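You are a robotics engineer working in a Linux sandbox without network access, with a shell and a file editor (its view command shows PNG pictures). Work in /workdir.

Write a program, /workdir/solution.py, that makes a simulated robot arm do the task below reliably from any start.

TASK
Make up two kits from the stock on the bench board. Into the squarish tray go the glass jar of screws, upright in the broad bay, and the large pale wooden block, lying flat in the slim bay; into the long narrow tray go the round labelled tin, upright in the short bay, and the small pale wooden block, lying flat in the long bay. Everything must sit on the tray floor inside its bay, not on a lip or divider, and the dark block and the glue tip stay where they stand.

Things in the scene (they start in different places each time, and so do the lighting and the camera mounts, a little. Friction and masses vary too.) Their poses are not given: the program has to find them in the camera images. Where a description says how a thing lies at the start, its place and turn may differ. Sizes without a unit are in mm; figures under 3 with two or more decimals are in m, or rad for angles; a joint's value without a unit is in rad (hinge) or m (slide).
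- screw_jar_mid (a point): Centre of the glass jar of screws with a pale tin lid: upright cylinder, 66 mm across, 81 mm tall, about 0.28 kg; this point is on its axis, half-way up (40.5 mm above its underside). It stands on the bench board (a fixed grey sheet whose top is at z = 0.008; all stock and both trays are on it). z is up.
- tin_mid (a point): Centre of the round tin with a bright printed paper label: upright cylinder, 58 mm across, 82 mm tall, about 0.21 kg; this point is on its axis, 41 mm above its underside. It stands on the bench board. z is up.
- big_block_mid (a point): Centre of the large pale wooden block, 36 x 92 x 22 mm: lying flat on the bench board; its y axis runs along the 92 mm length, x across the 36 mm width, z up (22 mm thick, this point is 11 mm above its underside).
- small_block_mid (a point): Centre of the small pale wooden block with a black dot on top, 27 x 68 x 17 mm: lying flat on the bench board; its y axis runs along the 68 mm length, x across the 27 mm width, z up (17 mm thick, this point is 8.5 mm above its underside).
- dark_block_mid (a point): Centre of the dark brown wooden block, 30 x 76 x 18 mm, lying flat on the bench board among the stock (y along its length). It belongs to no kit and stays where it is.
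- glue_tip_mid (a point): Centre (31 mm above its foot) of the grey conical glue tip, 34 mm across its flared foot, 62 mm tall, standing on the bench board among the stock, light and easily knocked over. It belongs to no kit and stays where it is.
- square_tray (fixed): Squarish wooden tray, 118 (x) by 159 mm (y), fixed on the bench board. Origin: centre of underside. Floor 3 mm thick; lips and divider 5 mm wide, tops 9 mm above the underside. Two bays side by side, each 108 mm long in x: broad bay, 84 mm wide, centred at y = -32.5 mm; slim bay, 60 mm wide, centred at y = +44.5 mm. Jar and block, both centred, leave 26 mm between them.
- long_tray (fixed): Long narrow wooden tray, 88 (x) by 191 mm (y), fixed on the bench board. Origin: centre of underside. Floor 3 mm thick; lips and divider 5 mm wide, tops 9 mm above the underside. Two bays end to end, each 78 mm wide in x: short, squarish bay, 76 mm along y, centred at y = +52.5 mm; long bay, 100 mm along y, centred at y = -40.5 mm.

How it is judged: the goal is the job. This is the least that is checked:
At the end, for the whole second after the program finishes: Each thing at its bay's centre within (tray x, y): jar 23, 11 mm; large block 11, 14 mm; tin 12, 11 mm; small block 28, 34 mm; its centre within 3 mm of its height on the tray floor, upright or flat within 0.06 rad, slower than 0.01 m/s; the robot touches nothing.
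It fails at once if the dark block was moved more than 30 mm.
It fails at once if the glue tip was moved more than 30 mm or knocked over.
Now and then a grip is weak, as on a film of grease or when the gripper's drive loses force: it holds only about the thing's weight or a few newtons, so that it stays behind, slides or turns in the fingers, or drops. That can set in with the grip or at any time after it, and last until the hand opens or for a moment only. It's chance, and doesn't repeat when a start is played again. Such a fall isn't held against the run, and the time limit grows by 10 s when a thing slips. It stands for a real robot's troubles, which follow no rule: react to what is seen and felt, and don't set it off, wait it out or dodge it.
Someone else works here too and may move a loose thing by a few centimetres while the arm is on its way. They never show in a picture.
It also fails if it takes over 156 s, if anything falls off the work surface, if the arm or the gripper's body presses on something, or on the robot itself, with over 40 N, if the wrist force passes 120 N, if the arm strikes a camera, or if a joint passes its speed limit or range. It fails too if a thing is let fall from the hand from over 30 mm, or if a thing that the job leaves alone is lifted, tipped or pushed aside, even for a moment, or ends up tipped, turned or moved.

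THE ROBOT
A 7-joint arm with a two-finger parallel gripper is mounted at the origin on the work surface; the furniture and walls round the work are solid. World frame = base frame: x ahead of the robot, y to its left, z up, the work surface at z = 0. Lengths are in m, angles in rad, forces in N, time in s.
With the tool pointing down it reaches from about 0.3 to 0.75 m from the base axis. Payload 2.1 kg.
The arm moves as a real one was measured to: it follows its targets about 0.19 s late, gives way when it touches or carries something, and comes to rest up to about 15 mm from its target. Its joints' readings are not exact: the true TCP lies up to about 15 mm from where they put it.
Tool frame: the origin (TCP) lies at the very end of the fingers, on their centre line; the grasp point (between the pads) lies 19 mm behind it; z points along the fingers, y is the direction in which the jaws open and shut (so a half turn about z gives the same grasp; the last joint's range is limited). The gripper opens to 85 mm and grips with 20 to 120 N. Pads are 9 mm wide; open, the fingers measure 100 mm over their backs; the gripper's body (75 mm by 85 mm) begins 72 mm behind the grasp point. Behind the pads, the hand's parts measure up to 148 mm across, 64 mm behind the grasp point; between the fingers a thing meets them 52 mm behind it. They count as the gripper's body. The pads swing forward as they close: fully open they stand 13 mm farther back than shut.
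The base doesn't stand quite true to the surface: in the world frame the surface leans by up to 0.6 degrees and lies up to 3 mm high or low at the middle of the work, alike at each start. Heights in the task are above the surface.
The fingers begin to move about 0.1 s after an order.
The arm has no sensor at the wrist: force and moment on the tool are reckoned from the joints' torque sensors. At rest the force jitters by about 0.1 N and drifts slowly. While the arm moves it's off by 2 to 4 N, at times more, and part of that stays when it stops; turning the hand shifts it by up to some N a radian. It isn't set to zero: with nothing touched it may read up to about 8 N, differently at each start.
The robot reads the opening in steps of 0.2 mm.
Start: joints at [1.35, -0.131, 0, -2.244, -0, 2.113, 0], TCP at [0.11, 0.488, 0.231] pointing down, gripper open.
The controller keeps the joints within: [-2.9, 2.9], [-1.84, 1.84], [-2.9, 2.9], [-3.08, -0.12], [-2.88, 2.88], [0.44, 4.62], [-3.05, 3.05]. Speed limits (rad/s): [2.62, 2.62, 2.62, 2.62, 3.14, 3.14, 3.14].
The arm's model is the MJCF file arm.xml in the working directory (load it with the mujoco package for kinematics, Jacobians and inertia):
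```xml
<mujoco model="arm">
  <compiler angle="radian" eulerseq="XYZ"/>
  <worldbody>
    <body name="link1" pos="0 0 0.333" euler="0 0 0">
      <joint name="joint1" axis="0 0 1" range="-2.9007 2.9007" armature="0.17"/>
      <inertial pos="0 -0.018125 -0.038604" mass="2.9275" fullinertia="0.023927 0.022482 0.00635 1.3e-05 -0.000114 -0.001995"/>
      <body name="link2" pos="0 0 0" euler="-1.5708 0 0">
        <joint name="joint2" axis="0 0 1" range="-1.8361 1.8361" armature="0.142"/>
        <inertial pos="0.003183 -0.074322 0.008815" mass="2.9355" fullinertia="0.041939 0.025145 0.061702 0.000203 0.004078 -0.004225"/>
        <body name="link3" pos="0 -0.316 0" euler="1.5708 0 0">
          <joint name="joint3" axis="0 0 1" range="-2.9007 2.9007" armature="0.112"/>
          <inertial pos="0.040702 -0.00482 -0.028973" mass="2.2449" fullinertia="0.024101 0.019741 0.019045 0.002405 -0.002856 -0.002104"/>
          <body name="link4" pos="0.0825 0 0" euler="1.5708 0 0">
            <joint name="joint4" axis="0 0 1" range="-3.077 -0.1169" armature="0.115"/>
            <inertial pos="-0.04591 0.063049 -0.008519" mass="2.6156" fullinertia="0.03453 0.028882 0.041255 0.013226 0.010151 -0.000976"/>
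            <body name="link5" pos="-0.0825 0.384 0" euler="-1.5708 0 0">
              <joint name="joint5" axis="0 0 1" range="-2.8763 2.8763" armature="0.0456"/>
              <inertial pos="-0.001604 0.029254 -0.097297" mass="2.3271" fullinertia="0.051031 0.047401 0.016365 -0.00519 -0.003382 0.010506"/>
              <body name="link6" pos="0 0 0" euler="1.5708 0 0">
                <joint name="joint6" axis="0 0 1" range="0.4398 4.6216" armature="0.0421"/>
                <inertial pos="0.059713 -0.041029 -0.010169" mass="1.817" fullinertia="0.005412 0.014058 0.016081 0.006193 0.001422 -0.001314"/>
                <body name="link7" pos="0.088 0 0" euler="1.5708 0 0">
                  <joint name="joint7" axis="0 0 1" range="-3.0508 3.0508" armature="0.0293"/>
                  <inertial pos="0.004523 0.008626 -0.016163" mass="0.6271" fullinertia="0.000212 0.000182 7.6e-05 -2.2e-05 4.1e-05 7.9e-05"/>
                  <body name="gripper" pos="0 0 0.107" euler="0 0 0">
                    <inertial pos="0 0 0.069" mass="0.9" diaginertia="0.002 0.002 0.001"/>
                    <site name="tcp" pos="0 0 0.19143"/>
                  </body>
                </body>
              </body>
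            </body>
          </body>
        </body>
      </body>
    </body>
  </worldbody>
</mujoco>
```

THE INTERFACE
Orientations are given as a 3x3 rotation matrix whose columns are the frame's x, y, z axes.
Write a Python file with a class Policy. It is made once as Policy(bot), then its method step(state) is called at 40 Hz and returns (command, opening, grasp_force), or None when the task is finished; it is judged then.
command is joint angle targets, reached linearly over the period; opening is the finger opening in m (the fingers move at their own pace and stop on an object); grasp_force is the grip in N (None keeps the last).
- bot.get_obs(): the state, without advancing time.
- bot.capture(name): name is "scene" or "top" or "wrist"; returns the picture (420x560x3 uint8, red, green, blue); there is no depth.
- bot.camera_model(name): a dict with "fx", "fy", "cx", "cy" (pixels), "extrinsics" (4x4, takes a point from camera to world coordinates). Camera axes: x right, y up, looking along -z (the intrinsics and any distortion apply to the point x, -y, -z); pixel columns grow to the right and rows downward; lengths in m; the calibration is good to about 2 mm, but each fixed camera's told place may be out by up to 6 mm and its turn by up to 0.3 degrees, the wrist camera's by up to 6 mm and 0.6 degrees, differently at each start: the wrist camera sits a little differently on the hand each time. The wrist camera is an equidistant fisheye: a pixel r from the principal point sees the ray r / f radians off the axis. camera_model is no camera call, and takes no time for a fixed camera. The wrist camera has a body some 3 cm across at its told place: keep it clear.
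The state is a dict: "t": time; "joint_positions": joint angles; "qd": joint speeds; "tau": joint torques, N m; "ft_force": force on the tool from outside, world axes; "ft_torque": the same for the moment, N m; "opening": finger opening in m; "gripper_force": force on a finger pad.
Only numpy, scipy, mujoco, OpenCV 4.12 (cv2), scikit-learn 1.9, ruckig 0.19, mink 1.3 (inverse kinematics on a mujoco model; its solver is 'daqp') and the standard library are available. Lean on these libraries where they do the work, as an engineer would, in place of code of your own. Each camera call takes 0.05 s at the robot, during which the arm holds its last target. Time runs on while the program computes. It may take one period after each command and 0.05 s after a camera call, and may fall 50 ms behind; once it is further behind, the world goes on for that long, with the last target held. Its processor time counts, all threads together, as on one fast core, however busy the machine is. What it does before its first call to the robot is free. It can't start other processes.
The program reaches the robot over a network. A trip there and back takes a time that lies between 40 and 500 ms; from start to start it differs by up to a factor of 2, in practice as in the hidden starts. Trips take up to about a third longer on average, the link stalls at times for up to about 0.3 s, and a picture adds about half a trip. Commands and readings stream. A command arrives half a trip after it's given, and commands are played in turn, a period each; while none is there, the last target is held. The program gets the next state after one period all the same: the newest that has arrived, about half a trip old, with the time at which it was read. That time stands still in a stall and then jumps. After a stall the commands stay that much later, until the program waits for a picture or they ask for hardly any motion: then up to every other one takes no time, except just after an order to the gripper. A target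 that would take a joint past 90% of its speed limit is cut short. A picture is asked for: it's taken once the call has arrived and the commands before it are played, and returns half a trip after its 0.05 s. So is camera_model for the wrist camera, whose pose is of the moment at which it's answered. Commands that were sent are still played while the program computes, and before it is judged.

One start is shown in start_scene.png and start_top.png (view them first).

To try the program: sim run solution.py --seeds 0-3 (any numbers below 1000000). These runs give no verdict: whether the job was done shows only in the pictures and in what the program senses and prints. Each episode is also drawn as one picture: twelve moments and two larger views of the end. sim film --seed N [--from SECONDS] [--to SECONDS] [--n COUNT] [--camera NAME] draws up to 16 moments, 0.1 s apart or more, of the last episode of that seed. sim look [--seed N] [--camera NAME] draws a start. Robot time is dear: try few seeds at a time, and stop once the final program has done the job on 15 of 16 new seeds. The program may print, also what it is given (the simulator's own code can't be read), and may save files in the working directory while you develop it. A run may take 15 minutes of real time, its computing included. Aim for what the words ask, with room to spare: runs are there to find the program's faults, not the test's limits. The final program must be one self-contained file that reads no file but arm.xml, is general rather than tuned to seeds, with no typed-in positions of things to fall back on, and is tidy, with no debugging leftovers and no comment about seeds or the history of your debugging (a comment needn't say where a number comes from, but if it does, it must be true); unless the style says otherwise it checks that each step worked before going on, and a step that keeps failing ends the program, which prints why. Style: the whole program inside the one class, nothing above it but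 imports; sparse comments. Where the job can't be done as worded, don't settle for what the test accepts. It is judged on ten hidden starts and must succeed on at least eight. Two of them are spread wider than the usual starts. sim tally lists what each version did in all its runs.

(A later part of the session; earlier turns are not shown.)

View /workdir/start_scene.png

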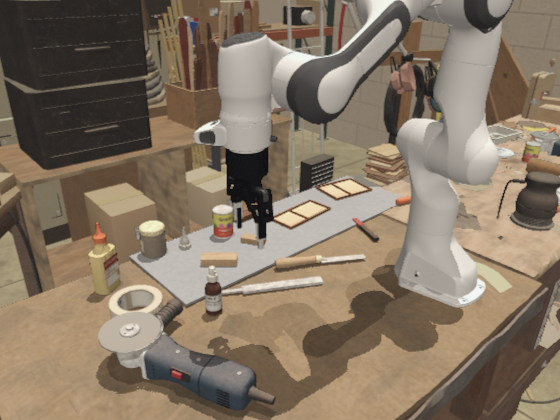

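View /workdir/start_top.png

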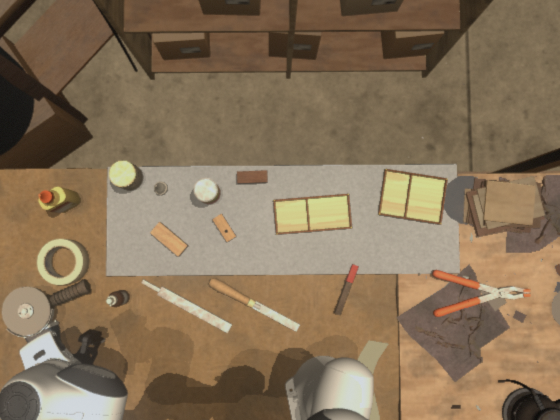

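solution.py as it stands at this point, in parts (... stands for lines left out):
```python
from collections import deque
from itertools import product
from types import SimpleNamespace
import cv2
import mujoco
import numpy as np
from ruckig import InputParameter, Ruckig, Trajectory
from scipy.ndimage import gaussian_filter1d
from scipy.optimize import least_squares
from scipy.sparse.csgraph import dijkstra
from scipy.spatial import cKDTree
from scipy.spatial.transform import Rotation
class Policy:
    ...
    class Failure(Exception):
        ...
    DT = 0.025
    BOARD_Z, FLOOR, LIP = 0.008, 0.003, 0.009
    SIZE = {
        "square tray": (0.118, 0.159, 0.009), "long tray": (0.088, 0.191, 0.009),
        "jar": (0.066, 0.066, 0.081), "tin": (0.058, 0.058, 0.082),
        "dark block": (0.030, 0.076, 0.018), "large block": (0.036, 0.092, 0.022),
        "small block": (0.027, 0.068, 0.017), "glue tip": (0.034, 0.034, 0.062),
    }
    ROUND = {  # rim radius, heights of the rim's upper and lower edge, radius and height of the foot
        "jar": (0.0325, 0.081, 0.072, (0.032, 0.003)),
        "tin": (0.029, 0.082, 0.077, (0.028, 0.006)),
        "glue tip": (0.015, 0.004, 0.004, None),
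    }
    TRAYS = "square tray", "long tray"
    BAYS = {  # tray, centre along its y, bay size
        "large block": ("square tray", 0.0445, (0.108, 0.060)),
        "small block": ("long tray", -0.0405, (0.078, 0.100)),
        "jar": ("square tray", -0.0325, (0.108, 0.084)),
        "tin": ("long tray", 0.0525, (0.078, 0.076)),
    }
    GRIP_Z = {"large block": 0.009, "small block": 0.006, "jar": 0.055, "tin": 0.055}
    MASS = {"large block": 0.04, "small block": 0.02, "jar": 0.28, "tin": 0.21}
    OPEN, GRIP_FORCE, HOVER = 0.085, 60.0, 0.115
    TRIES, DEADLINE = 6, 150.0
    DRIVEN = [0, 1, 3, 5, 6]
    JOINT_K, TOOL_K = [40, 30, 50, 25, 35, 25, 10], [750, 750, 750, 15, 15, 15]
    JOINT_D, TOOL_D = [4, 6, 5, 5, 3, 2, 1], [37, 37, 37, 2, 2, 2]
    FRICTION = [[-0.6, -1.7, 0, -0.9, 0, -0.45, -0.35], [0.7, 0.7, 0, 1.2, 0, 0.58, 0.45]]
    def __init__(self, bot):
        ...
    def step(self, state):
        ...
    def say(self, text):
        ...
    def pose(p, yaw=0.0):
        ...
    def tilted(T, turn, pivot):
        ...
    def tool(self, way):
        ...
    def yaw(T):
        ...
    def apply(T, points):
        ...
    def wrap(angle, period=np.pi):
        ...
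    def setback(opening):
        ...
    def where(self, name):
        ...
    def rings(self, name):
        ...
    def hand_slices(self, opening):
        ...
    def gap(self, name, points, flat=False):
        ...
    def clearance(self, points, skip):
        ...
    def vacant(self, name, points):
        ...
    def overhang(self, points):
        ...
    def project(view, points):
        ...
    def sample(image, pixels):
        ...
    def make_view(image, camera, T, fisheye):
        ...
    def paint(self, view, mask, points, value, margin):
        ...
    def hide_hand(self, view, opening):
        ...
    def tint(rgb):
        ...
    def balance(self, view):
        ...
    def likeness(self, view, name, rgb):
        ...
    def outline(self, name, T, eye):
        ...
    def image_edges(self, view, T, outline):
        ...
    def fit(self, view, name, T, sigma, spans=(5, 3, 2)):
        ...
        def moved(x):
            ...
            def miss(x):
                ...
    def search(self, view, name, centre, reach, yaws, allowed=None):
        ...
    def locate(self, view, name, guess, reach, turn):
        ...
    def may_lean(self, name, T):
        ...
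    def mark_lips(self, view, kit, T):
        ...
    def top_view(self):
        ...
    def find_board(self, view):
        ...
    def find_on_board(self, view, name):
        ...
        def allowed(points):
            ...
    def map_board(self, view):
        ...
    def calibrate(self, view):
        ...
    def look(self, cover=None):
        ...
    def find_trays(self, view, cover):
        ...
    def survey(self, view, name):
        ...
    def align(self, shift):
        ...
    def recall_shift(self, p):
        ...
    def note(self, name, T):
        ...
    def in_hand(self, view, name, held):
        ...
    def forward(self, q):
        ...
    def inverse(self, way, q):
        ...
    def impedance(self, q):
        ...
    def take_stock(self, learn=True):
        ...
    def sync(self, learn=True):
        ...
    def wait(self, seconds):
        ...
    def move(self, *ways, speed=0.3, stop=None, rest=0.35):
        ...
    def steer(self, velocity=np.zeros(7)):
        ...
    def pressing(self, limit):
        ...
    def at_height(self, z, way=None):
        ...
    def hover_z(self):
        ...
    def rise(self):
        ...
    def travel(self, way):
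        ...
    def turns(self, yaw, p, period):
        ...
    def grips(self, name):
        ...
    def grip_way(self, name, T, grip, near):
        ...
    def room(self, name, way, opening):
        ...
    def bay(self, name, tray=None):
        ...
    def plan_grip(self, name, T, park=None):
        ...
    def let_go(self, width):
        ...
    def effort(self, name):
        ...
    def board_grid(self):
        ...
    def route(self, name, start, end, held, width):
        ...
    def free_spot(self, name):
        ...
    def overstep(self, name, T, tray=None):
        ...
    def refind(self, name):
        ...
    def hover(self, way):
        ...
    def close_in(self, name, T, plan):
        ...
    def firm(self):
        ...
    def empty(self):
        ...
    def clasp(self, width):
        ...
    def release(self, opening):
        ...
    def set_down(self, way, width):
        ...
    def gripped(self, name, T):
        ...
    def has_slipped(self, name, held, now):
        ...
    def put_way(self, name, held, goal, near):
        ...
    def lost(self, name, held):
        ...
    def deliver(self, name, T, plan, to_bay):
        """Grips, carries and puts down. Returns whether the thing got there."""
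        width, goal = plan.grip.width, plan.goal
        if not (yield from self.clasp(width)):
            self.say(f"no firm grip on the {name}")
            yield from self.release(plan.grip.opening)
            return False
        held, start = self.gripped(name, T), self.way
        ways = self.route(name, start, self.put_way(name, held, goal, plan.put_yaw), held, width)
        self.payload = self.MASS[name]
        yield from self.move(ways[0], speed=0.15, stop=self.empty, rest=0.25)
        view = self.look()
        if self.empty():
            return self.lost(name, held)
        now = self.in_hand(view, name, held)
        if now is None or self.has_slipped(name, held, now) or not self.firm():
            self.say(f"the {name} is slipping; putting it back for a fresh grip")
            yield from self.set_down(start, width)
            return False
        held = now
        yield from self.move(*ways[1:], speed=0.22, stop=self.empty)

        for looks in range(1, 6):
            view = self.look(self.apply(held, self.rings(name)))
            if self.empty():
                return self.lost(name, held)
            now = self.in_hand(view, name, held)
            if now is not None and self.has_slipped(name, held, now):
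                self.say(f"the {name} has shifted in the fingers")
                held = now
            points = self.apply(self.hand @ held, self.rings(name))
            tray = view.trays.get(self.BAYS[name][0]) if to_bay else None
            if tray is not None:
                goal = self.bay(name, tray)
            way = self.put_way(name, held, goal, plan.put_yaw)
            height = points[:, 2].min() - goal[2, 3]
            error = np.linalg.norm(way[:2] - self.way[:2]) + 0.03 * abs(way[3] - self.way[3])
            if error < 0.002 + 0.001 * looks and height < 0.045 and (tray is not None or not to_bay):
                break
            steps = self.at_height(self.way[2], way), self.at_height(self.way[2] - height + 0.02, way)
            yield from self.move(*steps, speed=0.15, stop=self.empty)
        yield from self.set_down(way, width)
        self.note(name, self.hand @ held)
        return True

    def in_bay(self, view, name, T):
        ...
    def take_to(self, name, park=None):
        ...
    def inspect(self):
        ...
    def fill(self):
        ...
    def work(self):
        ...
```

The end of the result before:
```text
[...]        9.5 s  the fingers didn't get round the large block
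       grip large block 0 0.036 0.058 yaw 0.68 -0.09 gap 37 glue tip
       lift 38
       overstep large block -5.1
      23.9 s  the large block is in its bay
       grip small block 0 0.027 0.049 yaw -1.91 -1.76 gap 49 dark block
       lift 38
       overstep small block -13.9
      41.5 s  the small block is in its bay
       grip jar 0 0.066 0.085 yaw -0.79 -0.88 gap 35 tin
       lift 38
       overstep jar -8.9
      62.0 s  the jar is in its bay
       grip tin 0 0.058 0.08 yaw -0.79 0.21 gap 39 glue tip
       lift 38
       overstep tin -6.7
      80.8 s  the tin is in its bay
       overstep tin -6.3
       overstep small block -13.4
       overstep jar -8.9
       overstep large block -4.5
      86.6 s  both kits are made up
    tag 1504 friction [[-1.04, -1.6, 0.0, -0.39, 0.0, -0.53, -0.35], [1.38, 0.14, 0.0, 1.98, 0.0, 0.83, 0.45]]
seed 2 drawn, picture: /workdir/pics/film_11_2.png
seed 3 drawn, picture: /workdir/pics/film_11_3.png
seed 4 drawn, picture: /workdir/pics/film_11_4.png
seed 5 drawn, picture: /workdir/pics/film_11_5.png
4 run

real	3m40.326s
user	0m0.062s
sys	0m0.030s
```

```bash
cd /workdir; cut -c1-160 dev/log_8959.txt | sed -n '1,75p'; echo; head -30 dev/log_1504.txt | cut -c1-160; echo; grep -B14 -A12 "has shifted" dev/log_8005.txt | cut -c1-220
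```

```text
   cal 0.72 [ -68.     4.9 -171.3] [ -61.6    1.9 -163.1]
         long tray [19.8  4.4 -0.3] z 7.7 [np.float64(0.84)]
   4.3 look#1 at [0.413 0.217 0.118 0.115] err [ 1.5 -4.2 -4.5 -8.2] tilt [-3. -2.] Fz -0.2 op 85.0 0
         large block [17.7  2.2 -6.4] z 1.6 [np.float64(1.0)]
         small block [14.7  2.5 -9.8] z -1.8 [np.float64(1.0)]
         jar None z None [np.float64(0.29)]
         jar None z None [np.float64(0.29)]
         dark block [ 20.3  -0.4 -11. ] z -3.0 [np.float64(1.0)]
   6.5 look#2 at [0.427 0.224 0.029 0.15 ] err [-1.9  0.2 -2.6  0.8] tilt [1. 0.] Fz -0.6 op 58.0 0
         large block [-1.4  1.9  0.4] z 2.0 [np.float64(1.0)]
   7.9 look#3 at [0.427 0.224 0.012 0.149] err [-0.8 -1.9  1.9 -0.7] tilt [1. 0.] Fz -0.1 op 58.0 1
         large block [-0.2  0.3 -0. ] z 2.0 [np.float64(1.0)]
   grip large block -0.01 0.036 0.058 yaw 0.15 -0.17 gap 25 jar
   8.7 sync [0.4308 0.2223 0.016  0.144 ] err [ 4.1 -1.6  4.1 -4.8] F [-1.1  1.7  0.8] op 33.5 62
   lift 38
   weak True 8.39 0.0 0.037233
   weak False 8.72 62.4 0.033453000000000004
         long tray [0.2 5.5 8.1] z 9.7 [np.float64(1.0)]
   10.0 look#4 at [0.432 0.223 0.055 0.144] err [0.9 1.2 1.4 0.5] tilt [-0. -2.] Fz -1.6 op 33.5 62
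         held [-13.    0.   13.9] (array([-13.3,  -4.5,  13.9]), array([-0.01, -0.01])) [np.float64(0.62), np.float64(0.98), np.float64(0.8), np.float64(0.81), 
         square tray [ 2.6 -6.2  4.7] z 6.3 [np.float64(1.0)]
   13.9 look#5 at [ 0.493 -0.167  0.053 -0.179] err [-1.5 -1.6 -1.   0.6] tilt [-1. -2.] Fz -0.6 op 33.5 62
         held [-13.3  -4.5  13.9] (array([-13.3,  -4.7,  13.8]), array([-0.01, -0.01])) [np.float64(1.0)]
         square tray [-0.2  0.2 -0.4] z 5.9 [np.float64(0.99)]
   15.3 look#6 at [ 0.497 -0.172  0.044 -0.118] err [ 0.4  2.4 -0.1  1.9] tilt [ 0. -3.] Fz -0.4 op 33.5 62
         held [-13.3  -4.5  13.9] (array([-13.3,  -4.5,  14. ]), array([-0.01, -0.01])) [np.float64(1.0)]
   16.6 sync [ 0.4969 -0.174   0.0203 -0.12  ] err [ 0.8  0.5  3.4 -0.3] F [-2.7  2.   1. ] op 33.5 62
   17.6 sync [ 0.4971 -0.1741  0.0202 -0.12  ] err [ 0.2 -0.1  8.4  0. ] F [-3.7  2.4  4.4] op 33.5 63
         square tray [-0.7 -1.2 -1.8] z 4.1 [np.float64(0.84)]
   19.5 look#7 at [ 0.5   -0.175  0.068 -0.121] err [ 2.7 -0.8  2.4 -0.6] tilt [-1. -2.] Fz -1.0 op 44.0 0
         large block [0.1 0.6 1.1] z 5.2 [np.float64(1.0)]
   overstep large block -6.9
  19.5 s  the large block is in its bay
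   cal 0.9 [ -61.6    1.9 -163.1] [ -67.2    6.1 -178. ]
   23.4 look#8 at [ 0.349  0.336  0.117 -0.273] err [-2.7 -2.4 -0.1  0. ] tilt [-4. -4.] Fz -0.3 op 85.0 0
         small block [-2.2 -3.6 11.9] z 13.8 [np.float64(1.0)]
         jar None z None []
         jar None z None []
   25.2 look#9 at [ 0.349  0.333  0.036 -0.283] err [ 0.4 -2.4 -3.3 -0.4] tilt [ 1. -4.] Fz -0.6 op 49.0 0
         small block [-1.9  1.8  1.2] z 15.1 [np.float64(1.0)]
   26.4 look#10 at [ 0.348  0.335  0.038 -0.279] err [ 0.5 -1.2 -2.5 -0.8] tilt [-4. -8.] Fz -0.5 op 49.0 0
         small block [ 0.2 -0.1 -0.1] z 14.9 [np.float64(1.0)]
   27.7 look#11 at [ 0.349  0.337  0.022 -0.279] err [ 1.4  0.3  1.2 -0.7] tilt [ 4. -2.] Fz 1.6 op 49.0 0
         small block [ 1.5  0.3 -6.2] z 8.8 [np.float64(0.7)]
   28.9 look#12 at [ 0.349  0.337  0.016 -0.267] err [-0.3  0.2  1.2 -0.7] tilt [ 2. -4.] Fz 1.5 op 49.0 0
         small block None z None [np.float64(0.57)]
  28.9 s  the fingers didn't get round the small block
   31.0 look#13 at [ 0.349  0.335  0.124 -0.267] err [-0.3 -1.7  1.6 -1.1] tilt [-6. -6.] Fz -1.5 op 85.0 0
         small block [ 0.2 -2.3  5.7] z 13.4 [np.float64(1.0)]
         jar None z None []
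         jar None z None []
   32.8 look#14 at [ 0.349  0.334  0.034 -0.283] err [ 0.2 -1.  -4.3 -0.6] tilt [ 3. -2.] Fz -2.0 op 49.0 0
         small block [-2.   2.   1.8] z 15.2 [np.float64(1.0)]
   34.2 look#15 at [ 0.347  0.336  0.04  -0.279] err [-0.4 -0.7 -0.1 -0.7] tilt [-1. -6.] Fz -2.3 op 49.0 0
         small block [ 0.5 -0.3 -0.5] z 14.7 [np.float64(1.0)]
   35.5 look#16 at [ 0.349  0.337  0.021 -0.279] err [0.9 0.5 0.2 0.1] tilt [ 5. -2.] Fz -0.8 op 49.0 0
         small block [ 2.2  0.5 -8.9] z 5.9 [np.float64(0.6)]
   36.8 look#17 at [ 0.35   0.336  0.013 -0.262] err [ 0.1 -1.1  1.7  0.5] tilt [ 4. -4.] Fz 1.3 op 49.0 1
         small block None z None [np.float64(0.56)]
  36.8 s  the fingers didn't get round the small block
   39.1 look#18 at [ 0.35   0.337  0.124 -0.262] err [ 0.5  0.1 -0.2  0.4] tilt [-0. -1.] Fz -0.4 op 85.0 0
         small block [-0.6 -2.7  4.8] z 13.9 [np.float64(1.0)]
         jar None z None []
         jar None z None []
   40.9 look#19 at [ 0.349  0.334  0.034 -0.281] err [ 0.1 -0.7 -4.5 -0.1] tilt [ 3. -4.] Fz -0.0 op 49.0 0
         small block [-1.9  2.   1. ] z 14.9 [np.float64(1.0)]
   42.2 look#20 at [ 0.348  0.336  0.021 -0.279] err [ 0.2 -0.2  0.5 -0.8] tilt [ 5. -4.] Fz -0.3 op 49.0 0
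         small block None z None [np.float64(0.56)]
  42.2 s  the fingers didn't get round the small block
   44.3 look#21 at [ 0.348  0.338  0.126 -0.277] err [0.6 0.3 1.  0.9] tilt [1. 1.] Fz -1.1 op 85.0 0
         small block [ 1.7 -2.9  3.8] z 13.7 [np.float64(1.0)]
         jar None z None []
         jar None z None []
   46.0 look#22 at [ 0.35   0.335  0.034 -0.281] err [ 0.4 -0.2 -4.3  0.2] tilt [ 3. -5.] Fz 0.6 op 49.0 0
         small block [-2.   2.   1.4] z 15.1 [np.float64(1.0)]

   cal 1.0 [ -68.     4.9 -171.3] [ -64.3    7.3 -174.3]
   4.1 look#1 at [0.45  0.285 0.118 0.653] err [  1.8  -3.1  -4.7 -11.4] tilt [-2. -1.] Fz -0.6 op 85.0 0
         large block [6.8 0.6 8.3] z 16.3 [np.float64(1.0)]
         small block [ 9.1 -3.3  2.5] z 10.5 [np.float64(1.0)]
         dark block [11.7 -2.3  3.8] z 11.8 [np.float64(1.0)]
   5.9 look#2 at [0.454 0.287 0.043 0.683] err [-1.  -1.  -3.  -0.4] tilt [0. 1.] Fz -0.8 op 58.0 0
         large block [-0.9  1.3  0.5] z 16.9 [np.float64(1.0)]
   7.2 look#3 at [0.454 0.287 0.026 0.683] err [-0.2 -2.4  1.5 -2.6] tilt [-0.  1.] Fz -0.4 op 58.0 0
         large block [-0.1  0.6 -3.6] z 13.3 [np.float64(0.89)]
   8.3 look#4 at [0.453 0.29  0.023 0.688] err [-0.9 -0.7  1.9 -1. ] tilt [1. 1.] Fz -0.6 op 58.0 0
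         large block [ 0.4  0.5 -2.5] z 10.8 [np.float64(0.65)]
   9.5 look#5 at [0.454 0.29  0.019 0.697] err [ 0.  -0.4  0.4 -0.2] tilt [ 1. -0.] Fz -0.0 op 58.0 0
         large block None z None [np.float64(0.55)]
   9.5 s  the fingers didn't get round the large block
   11.4 look#6 at [0.455 0.29  0.129 0.697] err [ 0.6 -0.3  2.4 -0.4] tilt [-0. -1.] Fz 0.3 op 85.0 0
         large block [ 0.6 -2.7  5.1] z 16.3 [np.float64(1.0)]
         small block [-0.1 -0.4 -0.9] z 10.3 [np.float64(1.0)]
         tin None z None []
         tin None z None []
         dark block [ 3.6 -1.5  0.5] z 11.7 [np.float64(1.0)]
   13.1 look#7 at [0.456 0.289 0.041 0.682] err [ 0.9  0.7 -5.1  0.1] tilt [ 1. -1.] Fz 0.6 op 58.0 0
         large block [-0.8  1.7  0.4] z 16.7 [np.float64(1.0)]
   14.4 look#8 at [0.456 0.289 0.025 0.684] err [ 1.4 -0.2  0.1 -1.2] tilt [ 2. -2.] Fz 0.8 op 58.0 0
         large block [-0.2  0.4 -1.5] z 15.2 [np.float64(0.89)]
   grip large block 0 0.036 0.058 yaw 0.68 -0.09 gap 37 glue tip
   15.2 sync [0.4562 0.2899 0.0256 0.6846] err [0.7 0.5 0.8 0.1] F [ 0.8 -2.3  0.4] op 32.9 61
   lift 38
   16.5 look#9 at [0.457 0.29  0.065 0.684] err [ 0.8  0.4  1.6 -0.7] tilt [ 2. -1.] Fz -1.6 op 32.9 61
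         held [-1.6  0.  10.3] (array([-0.9, -0.2,  9.7]), array([0., 0.])) [np.float64(0.95)]
         square tray [-0.4 -0.1  5.4] z 16.8 [np.float64(0.92)]

         tin [ 0.  -2.2  4. ] z 17.0 [np.float64(0.86)]
         dark block [ 0.1 -5.  -2.2] z 10.8 [np.float64(1.0)]
   57.6 look#23 at [ 0.521  0.372  0.107 -1.181] err [ 0.5 -0.8 -0.4 -2.8] tilt [ 7. -8.] Fz -2.1 op 79.9 0
         tin [-0.4  0.4  0.2] z 17.2 [np.float64(0.81)]
   59.2 look#24 at [ 0.521  0.372  0.067 -1.18 ] err [ 0.9 -1.4 -0.  -1.9] tilt [ 7. -9.] Fz -2.1 op 79.9 0
         tin [-0.4  0.5 -0.1] z 17.1 [np.float64(0.8)]
   grip tin 0 0.058 0.08 yaw -1.18 0.21 gap 36 dark block
   60.0 sync [ 0.5216  0.3722  0.0682 -1.1797] err [0.3 0.4 0.8 0.3] F [-1.6 -0.1 -1.2] op 55.6 66
   lift 38
   61.4 look#25 at [ 0.522  0.373  0.105 -1.18 ] err [ 0.3  0.7 -1.1 -0.6] tilt [  1. -12.] Fz -5.3 op 55.6 66
         held [-2.6  0.  51.1] (array([-2.8, -0.3, 51.4]), array([ 0.01, -0.  ])) [np.float64(0.87)]
         long tray [0.7 1.9 3.5] z 16.5 [np.float64(0.98)]
   64.5 look#26 at [0.487 0.057 0.105 0.212] err [ 3.  -1.9 -0.8 -1.4] tilt [ 3. -0.] Fz -4.7 op 54.1 63
         held [-2.8 -0.3 51.4] (array([ 3.6, -0.5, 53.4]), array([-0.15,  0.  ])) [np.float64(0.52), np.float64(0.7), np.float64(0.61), np.float64(0.92), np.float64(0.81), np.float64(0.58), np.float64(0.92), np.float64(1
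  64.5 s  the tin has shifted in the fingers
         long tray [0.  0.3 0.3] z 16.8 [np.float64(0.97)]
   66.0 look#27 at [0.478 0.06  0.098 0.214] err [0.3 1.2 0.4 0.7] tilt [4. 0.] Fz -4.8 op 54.1 63
         held [ 3.6 -0.5 53.4] (array([ 3.5, -0.4, 53.3]), array([-0.15,  0.  ])) [np.float64(0.91)]
   67.3 sync [0.4799 0.0603 0.0722 0.2146] err [1.7 0.9 5.  1.1] F [-3.8 -0.3  2.6] op 54.1 63
         long tray [-0.3 -0.6 -0.2] z 16.6 [np.float64(0.98)]
   69.2 look#28 at [0.482 0.061 0.122 0.215] err [ 1.9  0.8  4.6 -0.1] tilt [6. 1.] Fz -2.5 op 76.0 0
         tin [-6.7 -1.6  0.6] z 17.3 [np.float64(0.86)]
   overstep tin -5.7
  69.2 s  the tin is in its bay
         long tray [-1.5 -0.6 -1.1] z 15.4 [np.float64(0.99)]
   71.3 look#29 at [0.478 0.031 0.132 1.391] err [ 2.   0.8  0.1 -0.1] tilt [1. 2.] Fz -0.6 op 85.0 0
         tin [-0.5  2.8 -6.3] z 9.1 [np.float64(0.63)]
```

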